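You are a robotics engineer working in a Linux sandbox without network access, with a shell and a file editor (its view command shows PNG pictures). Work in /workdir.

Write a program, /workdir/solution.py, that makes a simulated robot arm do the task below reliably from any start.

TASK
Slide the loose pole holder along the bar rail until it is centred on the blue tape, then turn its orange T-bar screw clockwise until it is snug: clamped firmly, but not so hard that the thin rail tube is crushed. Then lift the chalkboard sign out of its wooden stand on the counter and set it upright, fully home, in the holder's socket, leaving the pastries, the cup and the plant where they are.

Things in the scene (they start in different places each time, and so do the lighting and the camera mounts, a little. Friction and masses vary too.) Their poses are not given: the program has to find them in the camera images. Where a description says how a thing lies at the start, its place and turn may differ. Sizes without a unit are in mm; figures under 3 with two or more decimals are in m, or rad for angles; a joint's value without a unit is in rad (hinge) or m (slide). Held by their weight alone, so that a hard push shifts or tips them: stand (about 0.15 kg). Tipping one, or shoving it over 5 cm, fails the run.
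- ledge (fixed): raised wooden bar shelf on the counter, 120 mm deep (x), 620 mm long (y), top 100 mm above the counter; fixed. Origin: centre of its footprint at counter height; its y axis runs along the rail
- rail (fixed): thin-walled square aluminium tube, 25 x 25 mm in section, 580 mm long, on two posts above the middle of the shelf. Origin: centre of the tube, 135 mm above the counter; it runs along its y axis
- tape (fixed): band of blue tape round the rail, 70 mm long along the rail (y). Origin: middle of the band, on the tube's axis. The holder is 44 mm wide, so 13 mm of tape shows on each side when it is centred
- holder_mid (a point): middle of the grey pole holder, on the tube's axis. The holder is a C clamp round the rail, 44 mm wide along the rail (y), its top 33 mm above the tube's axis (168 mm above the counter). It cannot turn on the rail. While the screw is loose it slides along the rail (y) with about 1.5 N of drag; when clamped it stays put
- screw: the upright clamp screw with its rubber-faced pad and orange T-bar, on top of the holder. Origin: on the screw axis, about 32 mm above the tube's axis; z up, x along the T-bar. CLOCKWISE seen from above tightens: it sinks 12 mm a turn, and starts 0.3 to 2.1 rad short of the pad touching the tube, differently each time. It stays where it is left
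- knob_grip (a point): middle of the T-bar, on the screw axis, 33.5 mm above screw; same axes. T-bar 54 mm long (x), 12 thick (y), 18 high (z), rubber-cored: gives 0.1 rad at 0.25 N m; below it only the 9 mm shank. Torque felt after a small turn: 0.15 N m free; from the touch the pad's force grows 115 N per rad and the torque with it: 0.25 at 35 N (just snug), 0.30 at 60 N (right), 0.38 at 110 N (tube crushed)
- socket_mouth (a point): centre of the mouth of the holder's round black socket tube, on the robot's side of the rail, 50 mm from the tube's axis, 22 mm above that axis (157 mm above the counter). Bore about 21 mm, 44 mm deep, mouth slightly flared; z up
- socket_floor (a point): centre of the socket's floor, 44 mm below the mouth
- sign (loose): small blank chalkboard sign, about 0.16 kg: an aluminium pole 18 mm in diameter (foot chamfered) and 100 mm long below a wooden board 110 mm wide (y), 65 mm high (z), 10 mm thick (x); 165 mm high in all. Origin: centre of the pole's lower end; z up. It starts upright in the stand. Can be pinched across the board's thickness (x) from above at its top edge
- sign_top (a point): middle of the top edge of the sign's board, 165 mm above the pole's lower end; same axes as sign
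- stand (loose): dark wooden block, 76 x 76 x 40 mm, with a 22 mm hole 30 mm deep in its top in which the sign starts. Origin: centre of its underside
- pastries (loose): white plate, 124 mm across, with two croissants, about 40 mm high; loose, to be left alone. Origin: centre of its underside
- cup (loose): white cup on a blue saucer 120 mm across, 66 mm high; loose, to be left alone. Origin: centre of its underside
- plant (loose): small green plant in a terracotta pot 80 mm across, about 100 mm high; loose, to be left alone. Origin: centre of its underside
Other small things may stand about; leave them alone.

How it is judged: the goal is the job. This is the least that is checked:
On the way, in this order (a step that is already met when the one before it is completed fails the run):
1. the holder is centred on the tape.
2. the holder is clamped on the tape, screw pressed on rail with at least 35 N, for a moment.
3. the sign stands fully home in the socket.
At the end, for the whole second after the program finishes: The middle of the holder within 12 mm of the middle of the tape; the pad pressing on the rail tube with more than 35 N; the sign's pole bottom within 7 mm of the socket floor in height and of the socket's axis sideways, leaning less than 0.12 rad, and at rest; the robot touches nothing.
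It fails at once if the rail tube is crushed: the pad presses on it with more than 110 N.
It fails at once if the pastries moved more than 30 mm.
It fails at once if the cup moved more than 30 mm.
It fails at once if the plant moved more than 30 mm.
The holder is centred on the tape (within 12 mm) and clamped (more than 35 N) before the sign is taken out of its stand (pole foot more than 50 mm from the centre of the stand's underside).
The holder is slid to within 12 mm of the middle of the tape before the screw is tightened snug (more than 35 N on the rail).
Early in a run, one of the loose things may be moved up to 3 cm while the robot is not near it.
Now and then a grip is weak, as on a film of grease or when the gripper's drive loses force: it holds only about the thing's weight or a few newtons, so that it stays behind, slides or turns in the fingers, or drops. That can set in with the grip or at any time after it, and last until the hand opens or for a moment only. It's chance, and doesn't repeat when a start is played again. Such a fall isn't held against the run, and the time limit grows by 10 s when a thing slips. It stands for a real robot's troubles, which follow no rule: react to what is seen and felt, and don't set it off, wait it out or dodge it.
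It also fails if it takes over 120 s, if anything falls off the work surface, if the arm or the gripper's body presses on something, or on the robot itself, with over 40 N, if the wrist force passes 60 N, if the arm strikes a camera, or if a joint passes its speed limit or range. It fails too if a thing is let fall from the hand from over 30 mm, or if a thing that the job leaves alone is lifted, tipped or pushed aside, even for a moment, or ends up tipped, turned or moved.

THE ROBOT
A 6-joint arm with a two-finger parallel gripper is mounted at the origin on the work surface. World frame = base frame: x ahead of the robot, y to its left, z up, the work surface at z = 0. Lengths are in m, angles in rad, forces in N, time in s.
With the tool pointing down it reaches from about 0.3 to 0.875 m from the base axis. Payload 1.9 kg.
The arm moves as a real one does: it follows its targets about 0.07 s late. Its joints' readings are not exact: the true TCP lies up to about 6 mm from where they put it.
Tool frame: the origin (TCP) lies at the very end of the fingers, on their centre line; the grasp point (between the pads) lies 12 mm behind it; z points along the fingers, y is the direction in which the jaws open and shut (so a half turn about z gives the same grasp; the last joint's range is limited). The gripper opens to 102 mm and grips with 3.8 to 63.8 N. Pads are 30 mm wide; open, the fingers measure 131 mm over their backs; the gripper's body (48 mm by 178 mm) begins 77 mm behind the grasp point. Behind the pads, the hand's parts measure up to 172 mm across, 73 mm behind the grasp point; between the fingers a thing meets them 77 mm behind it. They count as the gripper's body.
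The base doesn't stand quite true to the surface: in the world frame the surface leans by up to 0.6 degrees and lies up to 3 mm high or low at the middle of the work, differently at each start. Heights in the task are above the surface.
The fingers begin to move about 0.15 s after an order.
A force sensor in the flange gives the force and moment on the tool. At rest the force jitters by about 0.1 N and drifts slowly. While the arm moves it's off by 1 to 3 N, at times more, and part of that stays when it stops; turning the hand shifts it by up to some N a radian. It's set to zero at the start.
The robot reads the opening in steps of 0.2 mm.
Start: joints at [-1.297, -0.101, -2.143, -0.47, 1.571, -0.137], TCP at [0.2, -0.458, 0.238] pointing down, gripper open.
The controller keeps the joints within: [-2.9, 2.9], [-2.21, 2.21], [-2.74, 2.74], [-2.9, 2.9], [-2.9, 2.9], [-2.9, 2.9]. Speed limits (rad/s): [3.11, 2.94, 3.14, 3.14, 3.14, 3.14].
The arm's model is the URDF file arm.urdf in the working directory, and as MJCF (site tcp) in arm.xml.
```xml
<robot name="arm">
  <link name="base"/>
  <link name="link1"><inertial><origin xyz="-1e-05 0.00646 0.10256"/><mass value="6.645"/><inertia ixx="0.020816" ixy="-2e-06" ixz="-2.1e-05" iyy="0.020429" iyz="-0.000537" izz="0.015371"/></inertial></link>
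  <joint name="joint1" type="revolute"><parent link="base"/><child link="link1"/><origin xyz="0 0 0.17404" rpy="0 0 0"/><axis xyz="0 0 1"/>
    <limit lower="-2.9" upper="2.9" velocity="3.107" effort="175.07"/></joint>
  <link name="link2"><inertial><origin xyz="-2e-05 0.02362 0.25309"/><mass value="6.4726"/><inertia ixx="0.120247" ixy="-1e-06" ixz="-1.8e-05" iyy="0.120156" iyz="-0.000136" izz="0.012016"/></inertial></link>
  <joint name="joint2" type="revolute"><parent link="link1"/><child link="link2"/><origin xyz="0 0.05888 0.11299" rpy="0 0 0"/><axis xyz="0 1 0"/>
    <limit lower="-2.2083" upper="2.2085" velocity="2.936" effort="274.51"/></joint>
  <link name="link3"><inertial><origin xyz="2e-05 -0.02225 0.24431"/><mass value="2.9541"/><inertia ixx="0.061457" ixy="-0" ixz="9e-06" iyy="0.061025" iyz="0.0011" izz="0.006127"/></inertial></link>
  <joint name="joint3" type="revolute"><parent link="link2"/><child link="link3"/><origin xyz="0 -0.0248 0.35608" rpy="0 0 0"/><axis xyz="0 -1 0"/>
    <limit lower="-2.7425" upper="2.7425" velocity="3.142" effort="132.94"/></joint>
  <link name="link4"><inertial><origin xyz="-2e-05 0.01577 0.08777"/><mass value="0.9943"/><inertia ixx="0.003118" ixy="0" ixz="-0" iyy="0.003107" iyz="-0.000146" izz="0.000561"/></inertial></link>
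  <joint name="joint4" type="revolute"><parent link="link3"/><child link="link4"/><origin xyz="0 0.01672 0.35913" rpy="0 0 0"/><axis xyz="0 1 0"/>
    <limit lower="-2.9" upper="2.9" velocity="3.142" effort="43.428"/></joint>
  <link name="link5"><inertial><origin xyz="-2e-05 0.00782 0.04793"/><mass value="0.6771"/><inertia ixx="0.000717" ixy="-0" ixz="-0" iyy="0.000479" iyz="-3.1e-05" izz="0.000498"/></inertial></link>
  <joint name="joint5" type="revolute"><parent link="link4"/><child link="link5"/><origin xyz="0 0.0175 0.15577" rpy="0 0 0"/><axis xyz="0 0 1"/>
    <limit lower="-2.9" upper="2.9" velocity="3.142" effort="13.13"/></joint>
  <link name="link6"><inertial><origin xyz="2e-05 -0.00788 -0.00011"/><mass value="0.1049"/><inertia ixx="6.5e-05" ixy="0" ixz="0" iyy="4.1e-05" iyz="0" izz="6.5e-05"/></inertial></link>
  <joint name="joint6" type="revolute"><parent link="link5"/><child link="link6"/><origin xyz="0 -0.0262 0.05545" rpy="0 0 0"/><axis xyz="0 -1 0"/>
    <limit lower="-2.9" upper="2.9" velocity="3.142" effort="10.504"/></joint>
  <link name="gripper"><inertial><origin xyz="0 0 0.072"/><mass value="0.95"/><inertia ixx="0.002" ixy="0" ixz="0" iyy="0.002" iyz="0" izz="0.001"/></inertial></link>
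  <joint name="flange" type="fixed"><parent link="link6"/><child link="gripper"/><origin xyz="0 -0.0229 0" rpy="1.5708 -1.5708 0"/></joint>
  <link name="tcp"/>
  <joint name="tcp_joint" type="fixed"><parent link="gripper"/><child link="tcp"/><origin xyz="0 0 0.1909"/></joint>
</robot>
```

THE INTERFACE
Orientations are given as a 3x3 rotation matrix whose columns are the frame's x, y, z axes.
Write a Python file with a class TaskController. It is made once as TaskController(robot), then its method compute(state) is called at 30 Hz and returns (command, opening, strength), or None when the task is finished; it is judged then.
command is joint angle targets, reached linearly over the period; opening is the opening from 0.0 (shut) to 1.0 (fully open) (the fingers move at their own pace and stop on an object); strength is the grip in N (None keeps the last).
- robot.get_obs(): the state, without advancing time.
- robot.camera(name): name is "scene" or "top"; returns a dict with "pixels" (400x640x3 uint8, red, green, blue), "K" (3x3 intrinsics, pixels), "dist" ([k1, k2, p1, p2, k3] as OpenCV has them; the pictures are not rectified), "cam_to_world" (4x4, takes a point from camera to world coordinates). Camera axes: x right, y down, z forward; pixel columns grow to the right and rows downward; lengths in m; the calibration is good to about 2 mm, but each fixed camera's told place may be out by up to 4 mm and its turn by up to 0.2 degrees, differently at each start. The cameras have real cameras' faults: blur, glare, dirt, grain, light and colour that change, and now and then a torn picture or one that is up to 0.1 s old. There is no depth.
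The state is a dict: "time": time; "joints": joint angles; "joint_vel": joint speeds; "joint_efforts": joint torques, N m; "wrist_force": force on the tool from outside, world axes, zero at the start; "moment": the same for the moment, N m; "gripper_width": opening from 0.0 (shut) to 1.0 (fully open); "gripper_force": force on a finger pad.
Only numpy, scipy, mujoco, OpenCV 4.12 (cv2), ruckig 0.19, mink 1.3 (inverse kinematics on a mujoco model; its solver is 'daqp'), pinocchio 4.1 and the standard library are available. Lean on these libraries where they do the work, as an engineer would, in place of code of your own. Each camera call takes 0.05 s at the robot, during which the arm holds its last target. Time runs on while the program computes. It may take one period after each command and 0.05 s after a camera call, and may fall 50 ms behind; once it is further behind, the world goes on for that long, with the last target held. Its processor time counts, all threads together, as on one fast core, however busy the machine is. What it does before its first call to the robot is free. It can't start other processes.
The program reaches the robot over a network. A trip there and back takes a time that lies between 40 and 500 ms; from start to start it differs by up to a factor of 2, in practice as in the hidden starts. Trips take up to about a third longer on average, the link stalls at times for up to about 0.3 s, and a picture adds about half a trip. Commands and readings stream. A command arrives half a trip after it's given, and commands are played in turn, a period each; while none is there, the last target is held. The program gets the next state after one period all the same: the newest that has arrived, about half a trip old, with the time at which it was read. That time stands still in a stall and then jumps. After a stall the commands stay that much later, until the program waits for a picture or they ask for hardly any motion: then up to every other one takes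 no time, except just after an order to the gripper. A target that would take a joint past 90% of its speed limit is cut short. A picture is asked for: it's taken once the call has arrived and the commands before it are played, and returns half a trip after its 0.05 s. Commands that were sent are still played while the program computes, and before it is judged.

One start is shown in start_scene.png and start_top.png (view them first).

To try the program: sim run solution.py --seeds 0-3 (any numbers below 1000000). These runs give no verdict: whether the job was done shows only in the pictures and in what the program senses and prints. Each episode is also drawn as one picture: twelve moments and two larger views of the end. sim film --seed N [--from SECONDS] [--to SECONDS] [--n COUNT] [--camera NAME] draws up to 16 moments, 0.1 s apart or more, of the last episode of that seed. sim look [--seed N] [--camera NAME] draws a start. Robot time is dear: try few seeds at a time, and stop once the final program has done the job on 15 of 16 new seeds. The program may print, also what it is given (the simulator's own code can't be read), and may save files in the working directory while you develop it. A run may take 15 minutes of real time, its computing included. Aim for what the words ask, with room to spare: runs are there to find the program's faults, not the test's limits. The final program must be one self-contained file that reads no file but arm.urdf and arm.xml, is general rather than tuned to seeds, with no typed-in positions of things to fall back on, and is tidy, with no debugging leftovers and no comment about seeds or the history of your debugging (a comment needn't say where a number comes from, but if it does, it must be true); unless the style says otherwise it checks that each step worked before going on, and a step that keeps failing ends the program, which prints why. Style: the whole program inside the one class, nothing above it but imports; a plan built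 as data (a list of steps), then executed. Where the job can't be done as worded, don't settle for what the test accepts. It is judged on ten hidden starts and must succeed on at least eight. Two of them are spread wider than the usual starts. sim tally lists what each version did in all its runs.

View /workdir/start_scene.png

View /workdir/start_top.png

```bash
cd /workdir; ls -la; cat arm.xml; sim --help; nproc; python3 --version
```

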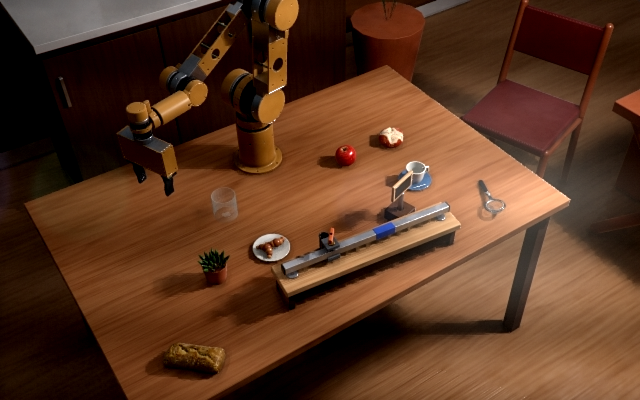

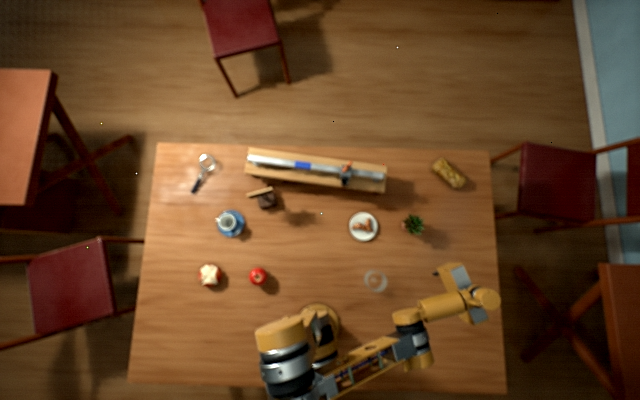

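```text
total 676
drwxr-xr-x  3 agent agent   4096 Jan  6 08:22 .
drwxr-xr-x 23 root  root    4096 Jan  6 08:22 ..
-rw-r--r--  1 agent agent   3054 Jan  1  1970 arm.urdf
-rw-r--r--  1 agent agent   2091 Jan  1  1970 arm.xml
drwxr-xr-x  2 agent agent   4096 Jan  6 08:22 pics
-rw-r--r--  1 agent agent 325898 Jan  1  1970 start_scene.png
-rw-r--r--  1 agent agent 340798 Jan  1  1970 start_top.png
<mujoco model="arm">
  <compiler angle="radian" eulerseq="XYZ"/>
  <worldbody>
    <body name="link1" pos="0 0 0.17404" euler="0 0 0">
      <joint name="joint1" axis="0 0 1" range="-2.9 2.9" armature="6.65"/>
      <inertial pos="-1e-05 0.00646 0.10256" mass="6.645" fullinertia="0.020816 0.020429 0.015371 -2e-06 -2.1e-05 -0.000537"/>
      <body name="link2" pos="0 0.05888 0.11299" euler="0 0 0">
        <joint name="joint2" axis="0 1 0" range="-2.2083 2.2085" armature="11.3"/>
        <inertial pos="-2e-05 0.02362 0.25309" mass="6.4726" fullinertia="0.120247 0.120156 0.012016 -1e-06 -1.8e-05 -0.000136"/>
        <body name="link3" pos="0 -0.0248 0.35608" euler="0 0 0">
          <joint name="joint3" axis="0 -1 0" range="-2.7425 2.7425" armature="2.36"/>
          <inertial pos="2e-05 -0.02225 0.24431" mass="2.9541" fullinertia="0.061457 0.061025 0.006127 -0 9e-06 0.0011"/>
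          <body name="link4" pos="0 0.01672 0.35913" euler="0 0 0">
            <joint name="joint4" axis="0 1 0" range="-2.9 2.9" armature="0.246"/>
            <inertial pos="-2e-05 0.01577 0.08777" mass="0.9943" fullinertia="0.003118 0.003107 0.000561 0 -0 -0.000146"/>
            <body name="link5" pos="0 0.0175 0.15577" euler="0 0 0">
              <joint name="joint5" axis="0 0 1" range="-2.9 2.9" armature="0.0996"/>
              <inertial pos="-2e-05 0.00782 0.04793" mass="0.6771" fullinertia="0.000717 0.000479 0.000498 -0 -0 -3.1e-05"/>
              <body name="link6" pos="0 -0.0262 0.05545" euler="0 0 0">
                <joint name="joint6" axis="0 -1 0" range="-2.9 2.9" armature="0.0619"/>
                <inertial pos="2e-05 -0.00788 -0.00011" mass="0.1049" fullinertia="6.5e-05 4.1e-05 6.5e-05 0 0 0"/>
                <body name="gripper" pos="0 -0.0229 0" euler="1.5708 -1.5708 0">
                  <inertial pos="0 0 0.072" mass="0.95" diaginertia="0.002 0.002 0.001"/>
                  <site name="tcp" pos="0 0 0.1909"/>
                </body>
              </body>
            </body>
          </body>
        </body>
      </body>
    </body>
  </worldbody>
</mujoco>usage: sim [-h] {run,look,film,tally} ...

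positional arguments:
  {run,look,film,tally}

options:
  -h, --help            show this help message and exit
4
Python 3.13.15
```

```bash
cd /workdir; for c in run look film tally; do sim $c --help; done; ls pics; sim tally; python3 -c "import matplotlib; print('mpl')"; python3 -m pip list 2>/dev/null
```

```bash
cd /workdir; mkdir -p dev; python3 -c "
import cv2
a=cv2.imread('start_scene.png')[150:320,250:480]; b=cv2.imread('start_top.png')[130:250,200:430]
import numpy as np
cv2.imwrite('dev/z.png',np.vstack([cv2.resize(x,None,fx=5,fy=5,interpolation=cv2.INTER_CUBIC) for x in (a,b)]))"
```

View /workdir/dev/z.png

```text
usage: sim run [-h] [--seeds SEEDS] [--film] program

positional arguments:
  program

options:
  -h, --help     show this help message and exit
  --seeds SEEDS
  --film
usage: sim look [-h] [--seed SEED] [--camera CAMERA]

options:
  -h, --help       show this help message and exit
  --seed SEED
  --camera CAMERA
usage: sim film [-h] [--seed SEED] [--from START] [--to STOP] [--n N]
                [--camera CAMERA]

options:
  -h, --help       show this help message and exit
  --seed SEED
  --from START
  --to STOP
  --n N
  --camera CAMERA
usage: sim tally [-h] [program]

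positional arguments:
  program

options:
  -h, --help  show this help message and exit
no runs yet
Traceback (most recent call last):
  File "<string>", line 1, in <module>
    import matplotlib; print('mpl')
    ^^^^^^^^^^^^^^^^^
ModuleNotFoundError: No module named 'matplotlib'
```

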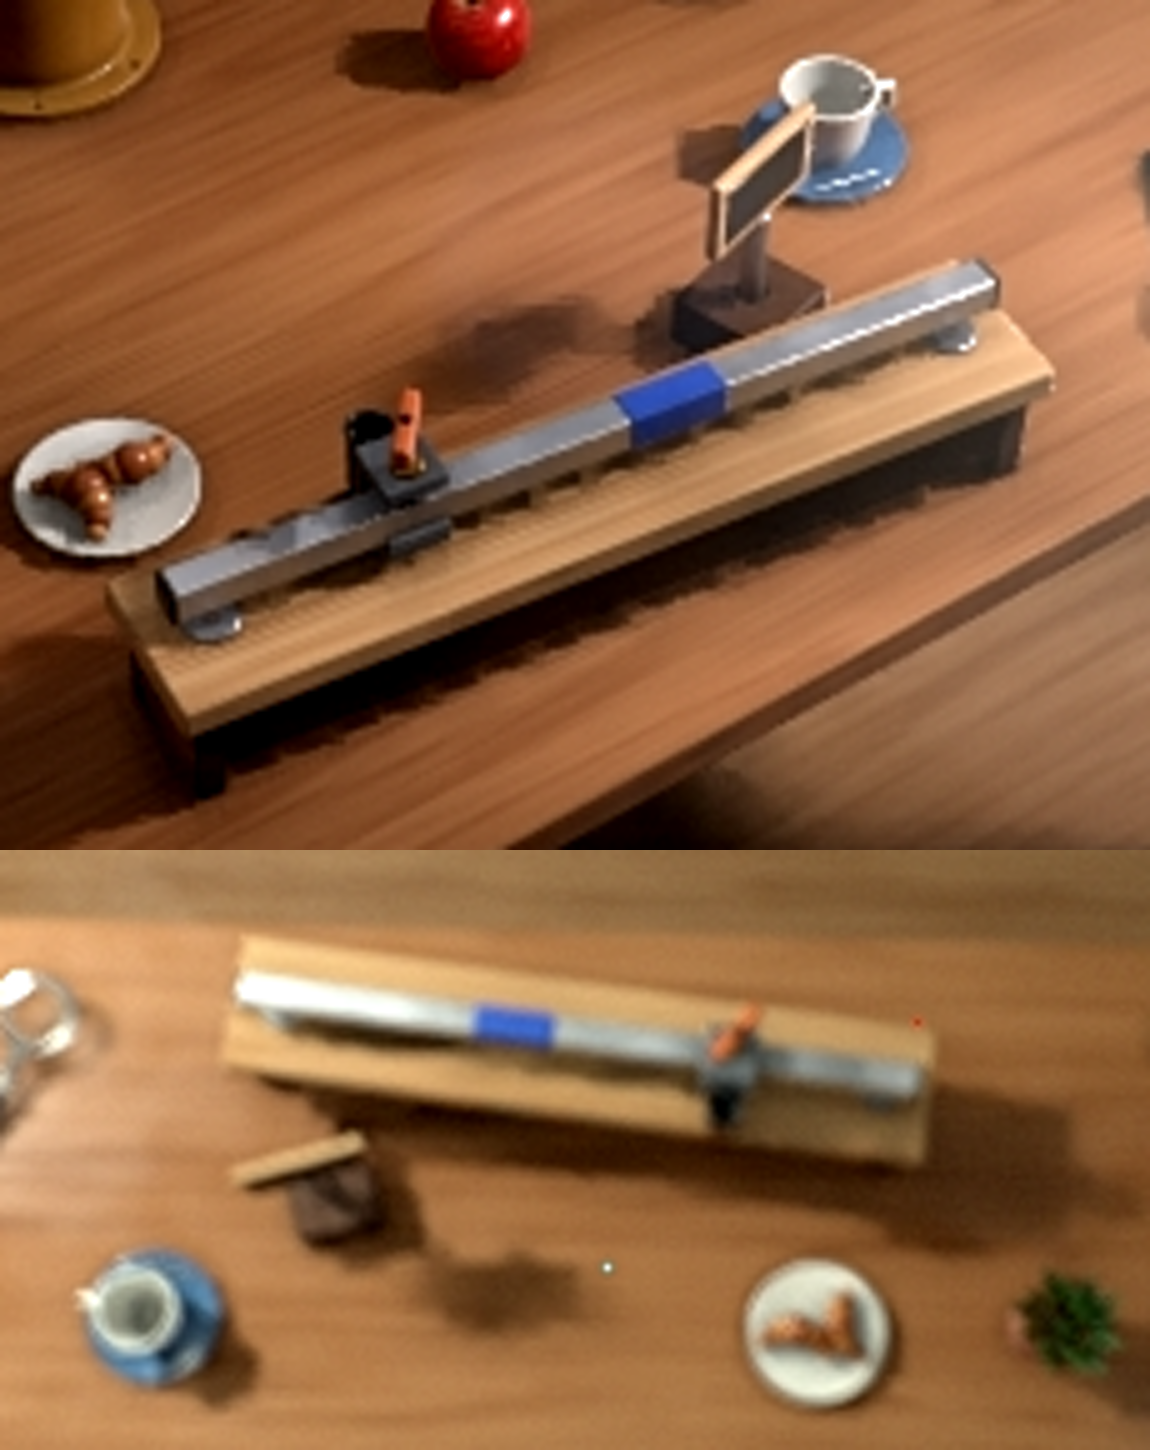

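```bash
cd /workdir; time sim look --seed 1; sim look --seed 1 --camera top; sim look --seed 1 --camera foo; ls -la pics; python3 -c "
import cv2,glob
for f in glob.glob('pics/*'): print(f,cv2.imread(f).shape)"
```

```text
picture: /workdir/pics/look_1.png
picture: /workdir/pics/look_2.png
total 668
drwxr-xr-x 2 agent agent   4096 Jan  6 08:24 .
drwxr-xr-x 4 agent agent   4096 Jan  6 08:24 ..
-rw-r--r-- 1 agent agent 371572 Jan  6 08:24 look_1.png
-rw-r--r-- 1 agent agent 300916 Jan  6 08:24 look_2.png
pics/look_1.png (400, 640, 3)
pics/look_2.png (400, 640, 3)

real	0m13.761s
user	0m0.051s
sys	0m0.020s
refused: cameras: scene, top
```

```bash
cd /workdir; cat > dev/grab.py <<'E'
import numpy as np, pickle, time, os
class TaskController:
    def __init__(s, robot):
        s.r=robot
    def compute(s, st):
        out=[]
        ts=[st['time']]
        for i in range(3):
            for n in ('scene','top'):
                c=s.r.camera(n); c['name']=n; out.append(c); ts.append(s.r.get_obs()['time'])
        k=len([f for f in os.listdir('/workdir/dev') if f.startswith('cap')])
        print(np.round(ts,2))
        if k==0:
            print(st); print({a:b for a,b in out[0].items() if a!='pixels'});print({a:b for a,b in out[1].items() if a!='pixels'})
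        pickle.dump(out,open('/workdir/dev/cap%d.pkl'%int(abs(out[0]['cam_to_world'][0,3])*1e6),'wb'))
        return None
E
time sim run dev/grab.py --seeds 0-1; ls dev pics
```

```text
seed 0: ran (4.45 s)
  peaks (forces smoothed over 0.04 s; joint_speed as a share of its limit): {'wrist_N': 0.02, 'joint_speed': 0.0}
  printed:
    [0.   0.38 0.91 1.42 1.95 2.47 2.99]
seed 1: ran (4.34 s)
  peaks (forces smoothed over 0.04 s; joint_speed as a share of its limit): {'wrist_N': 0.02, 'joint_speed': 0.0}
  printed:
    [0.   0.34 0.83 1.37 1.88 2.38 2.88]
    {'time': 0.0, 'joints': array([-1.29699667, -0.10126742, -2.14262407, -0.46981781,  1.57080618,
           -0.13698211]), 'joint_vel': array([-2.94080000e-04,  2.40898950e-04, -1.41200059e-03,  5.64439074e-05,
            1.40858331e-03,  9.07621245e-04]), 'joint_efforts': array([  0.18563224, -18.43839997,  21.1337664 ,  -4.55209578,
             0.07276797,   0.06308111]), 'wrist_force': array([0., 0., 0.]), 'moment': array([0.01362792, 0.00908476, 0.00513515]), 'gripper_force': 0.0, 'gripper_width': 0.9991271086700668}
    {'K': array([[707.3,   0. , 329. ],
           [  0. , 707.3, 208.4],
           [  0. ,   0. ,   1. ]]), 'dist': array([0.0956, 0.    , 0.    , 0.    , 0.    ]), 'cam_to_world': array([[ 5.55795814e-01,  5.65675164e-01, -6.09181928e-01,
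             1.89130240e+00],
           [ 8.31316957e-01, -3.76633736e-01,  4.08728695e-01,
            -9.25475381e-01],
           [ 1.76920646e-03, -7.33592965e-01, -6.79586810e-01,
             1.68721166e+00],
           [ 0.00000000e+00,  0.00000000e+00,  0.00000000e+00,
             1.00000000e+00]]), 'name': 'scene'}
    {'K': array([[291.12222222,   0.        , 322.73333333],
           [  0.        , 291.12222222, 202.82222222],
           [  0.        ,   0.        ,   1.        ]]), 'dist': array([0., 0., 0., 0., 0.]), 'cam_to_world': array([[-1.99971108e-02, -9.86676556e-01,  1.61460490e-01,
             3.05827556e-01],
           [-9.99797398e-01,  2.01056873e-02, -9.61529888e-04,
             1.08741029e-03],
           [-2.29755513e-03, -1.61447006e-01, -9.86878709e-01,
             1.33490196e+00],
           [ 0.00000000e+00,  0.00000000e+00,  0.00000000e+00,
             1.00000000e+00]]), 'name': 'top'}
2 run
dev:
cap1875663.pkl
cap1891302.pkl
grab.py
z.png

pics:
look_1.png
look_2.png

real	0m24.421s
user	0m0.046s
sys	0m0.008s
```

```bash
cd /workdir; cat > dev/grab.py <<'E'
import numpy as np, pickle
class TaskController:
    def __init__(s, robot):
        s.r=robot
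    def compute(s, st):
        out=[]
        for i in range(2):
            for n in ('scene','top'):
                c=s.r.camera(n); c['name']=n; out.append(c)
        k=int(abs(out[0]['cam_to_world'][0,3])*1e6)
        print('id',k, round(s.r.get_obs()['time'],2))
        pickle.dump(out,open('/workdir/dev/cap%d.pkl'%k,'wb'))
        return None
E
mkdir -p dev/starts; mv dev/cap1891302.pkl dev/starts/s01.pkl; mv dev/cap1875663.pkl dev/starts/s00.pkl
sim run dev/grab.py --seeds 2-15 > dev/o.txt; cat dev/o.txt | grep -E "seed|id"
python3 - <<'E'
import re,os,pickle,cv2,numpy as np,glob
t=open('dev/o.txt').read()
for s,k in re.findall(r'seed (\d+):.*?id (\d+)',t,re.S): os.rename(f'dev/cap{k}.pkl',f'dev/starts/s{int(s):02d}.pkl')
fs=sorted(glob.glob('dev/starts/*'))
for j,n in enumerate(('scene','top')):
    ims=[pickle.load(open(f,'rb'))[j] for f in fs]
    for c in ims: print(n,np.round(c['cam_to_world'][:3,3],2),np.round(c['K'][0],1),c['dist'][:2])
    ims=[cv2.resize(c['pixels'][:,:,::-1],(480,300),interpolation=cv2.INTER_AREA) for c in ims]
    cv2.imwrite(f'dev/{n}.png',np.vstack([np.hstack(ims[i:i+4]) for i in range(0,16,4)]))
E
```

View /workdir/dev/scene.png

View /workdir/dev/top.png

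```text
seed 2: ran (3.84 s)
    id 1892277 2.35
seed 3: ran (3.01 s)
    id 1876721 1.58
seed 4: ran (3.89 s)
    id 1901768 2.4
seed 5: ran (3.28 s)
    id 1881052 1.83
seed 6: ran (3.48 s)
    id 1888829 2.02
seed 7: ran (2.83 s)
    id 1862189 1.42
seed 8: ran (3.13 s)
    id 1913406 1.7
seed 9: ran (3.27 s)
    id 1895586 1.82
seed 10: ran (2.98 s)
    id 1890187 1.57
seed 11: ran (2.77 s)
    id 1863755 1.37
seed 12: ran (3.4 s)
    id 1870801 1.95
seed 13: ran (3.33 s)
    id 1910478 1.88
seed 14: ran (2.87 s)
    id 1886766 1.46
seed 15: ran (3.11 s)
    id 1874926 1.68
scene [ 1.88 -0.91  1.73] [707.3   0.  329. ] [0.0956 0.    ]
scene [ 1.89 -0.93  1.69] [707.3   0.  329. ] [0.0956 0.    ]
scene [ 1.89 -0.91  1.72] [707.3   0.  329. ] [0.0956 0.    ]
scene [ 1.88 -0.92  1.73] [707.3   0.  329. ] [0.0956 0.    ]
scene [ 1.9  -0.89  1.72] [707.3   0.  329. ] [0.0956 0.    ]
scene [ 1.88 -0.93  1.71] [707.3   0.  329. ] [0.0956 0.    ]
scene [ 1.89 -0.91  1.72] [707.3   0.  329. ] [0.0956 0.    ]
scene [ 1.86 -0.94  1.7 ] [707.3   0.  329. ] [0.0956 0.    ]
scene [ 1.91 -0.9   1.69] [707.3   0.  329. ] [0.0956 0.    ]
scene [ 1.9  -0.89  1.7 ] [707.3   0.  329. ] [0.0956 0.    ]
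scene [ 1.89 -0.91  1.71] [707.3   0.  329. ] [0.0956 0.    ]
scene [ 1.86 -0.88  1.73] [707.3   0.  329. ] [0.0956 0.    ]
scene [ 1.87 -0.89  1.75] [707.3   0.  329. ] [0.0956 0.    ]
scene [ 1.91 -0.91  1.71] [707.3   0.  329. ] [0.0956 0.    ]
scene [ 1.89 -0.91  1.72] [707.3   0.  329. ] [0.0956 0.    ]
scene [ 1.87 -0.94  1.7 ] [707.3   0.  329. ] [0.0956 0.    ]
top [ 0.31 -0.02  1.31] [291.1   0.  322.7] [0. 0.]
top [0.31 0.   1.33] [291.1   0.  322.7] [0. 0.]
top [0.3  0.01 1.34] [291.1   0.  322.7] [0. 0.]
top [ 0.3  -0.    1.33] [291.1   0.  322.7] [0. 0.]
top [ 0.3  -0.01  1.34] [291.1   0.  322.7] [0. 0.]
top [0.3  0.   1.32] [291.1   0.  322.7] [0. 0.]
top [ 0.34 -0.02  1.33] [291.1   0.  322.7] [0. 0.]
top [ 0.29 -0.02  1.32] [291.1   0.  322.7] [0. 0.]
top [0.33 0.01 1.33] [291.1   0.  322.7] [0. 0.]
top [0.31 0.   1.34] [291.1   0.  322.7] [0. 0.]
top [ 0.34 -0.01  1.35] [291.1   0.  322.7] [0. 0.]
top [ 0.3  -0.    1.34] [291.1   0.  322.7] [0. 0.]
top [0.31 0.01 1.33] [291.1   0.  322.7] [0. 0.]
top [ 0.34 -0.01  1.34] [291.1   0.  322.7] [0. 0.]
top [0.32 0.   1.33] [291.1   0.  322.7] [0. 0.]
top [ 0.3  -0.01  1.33] [291.1   0.  322.7] [0. 0.]
```

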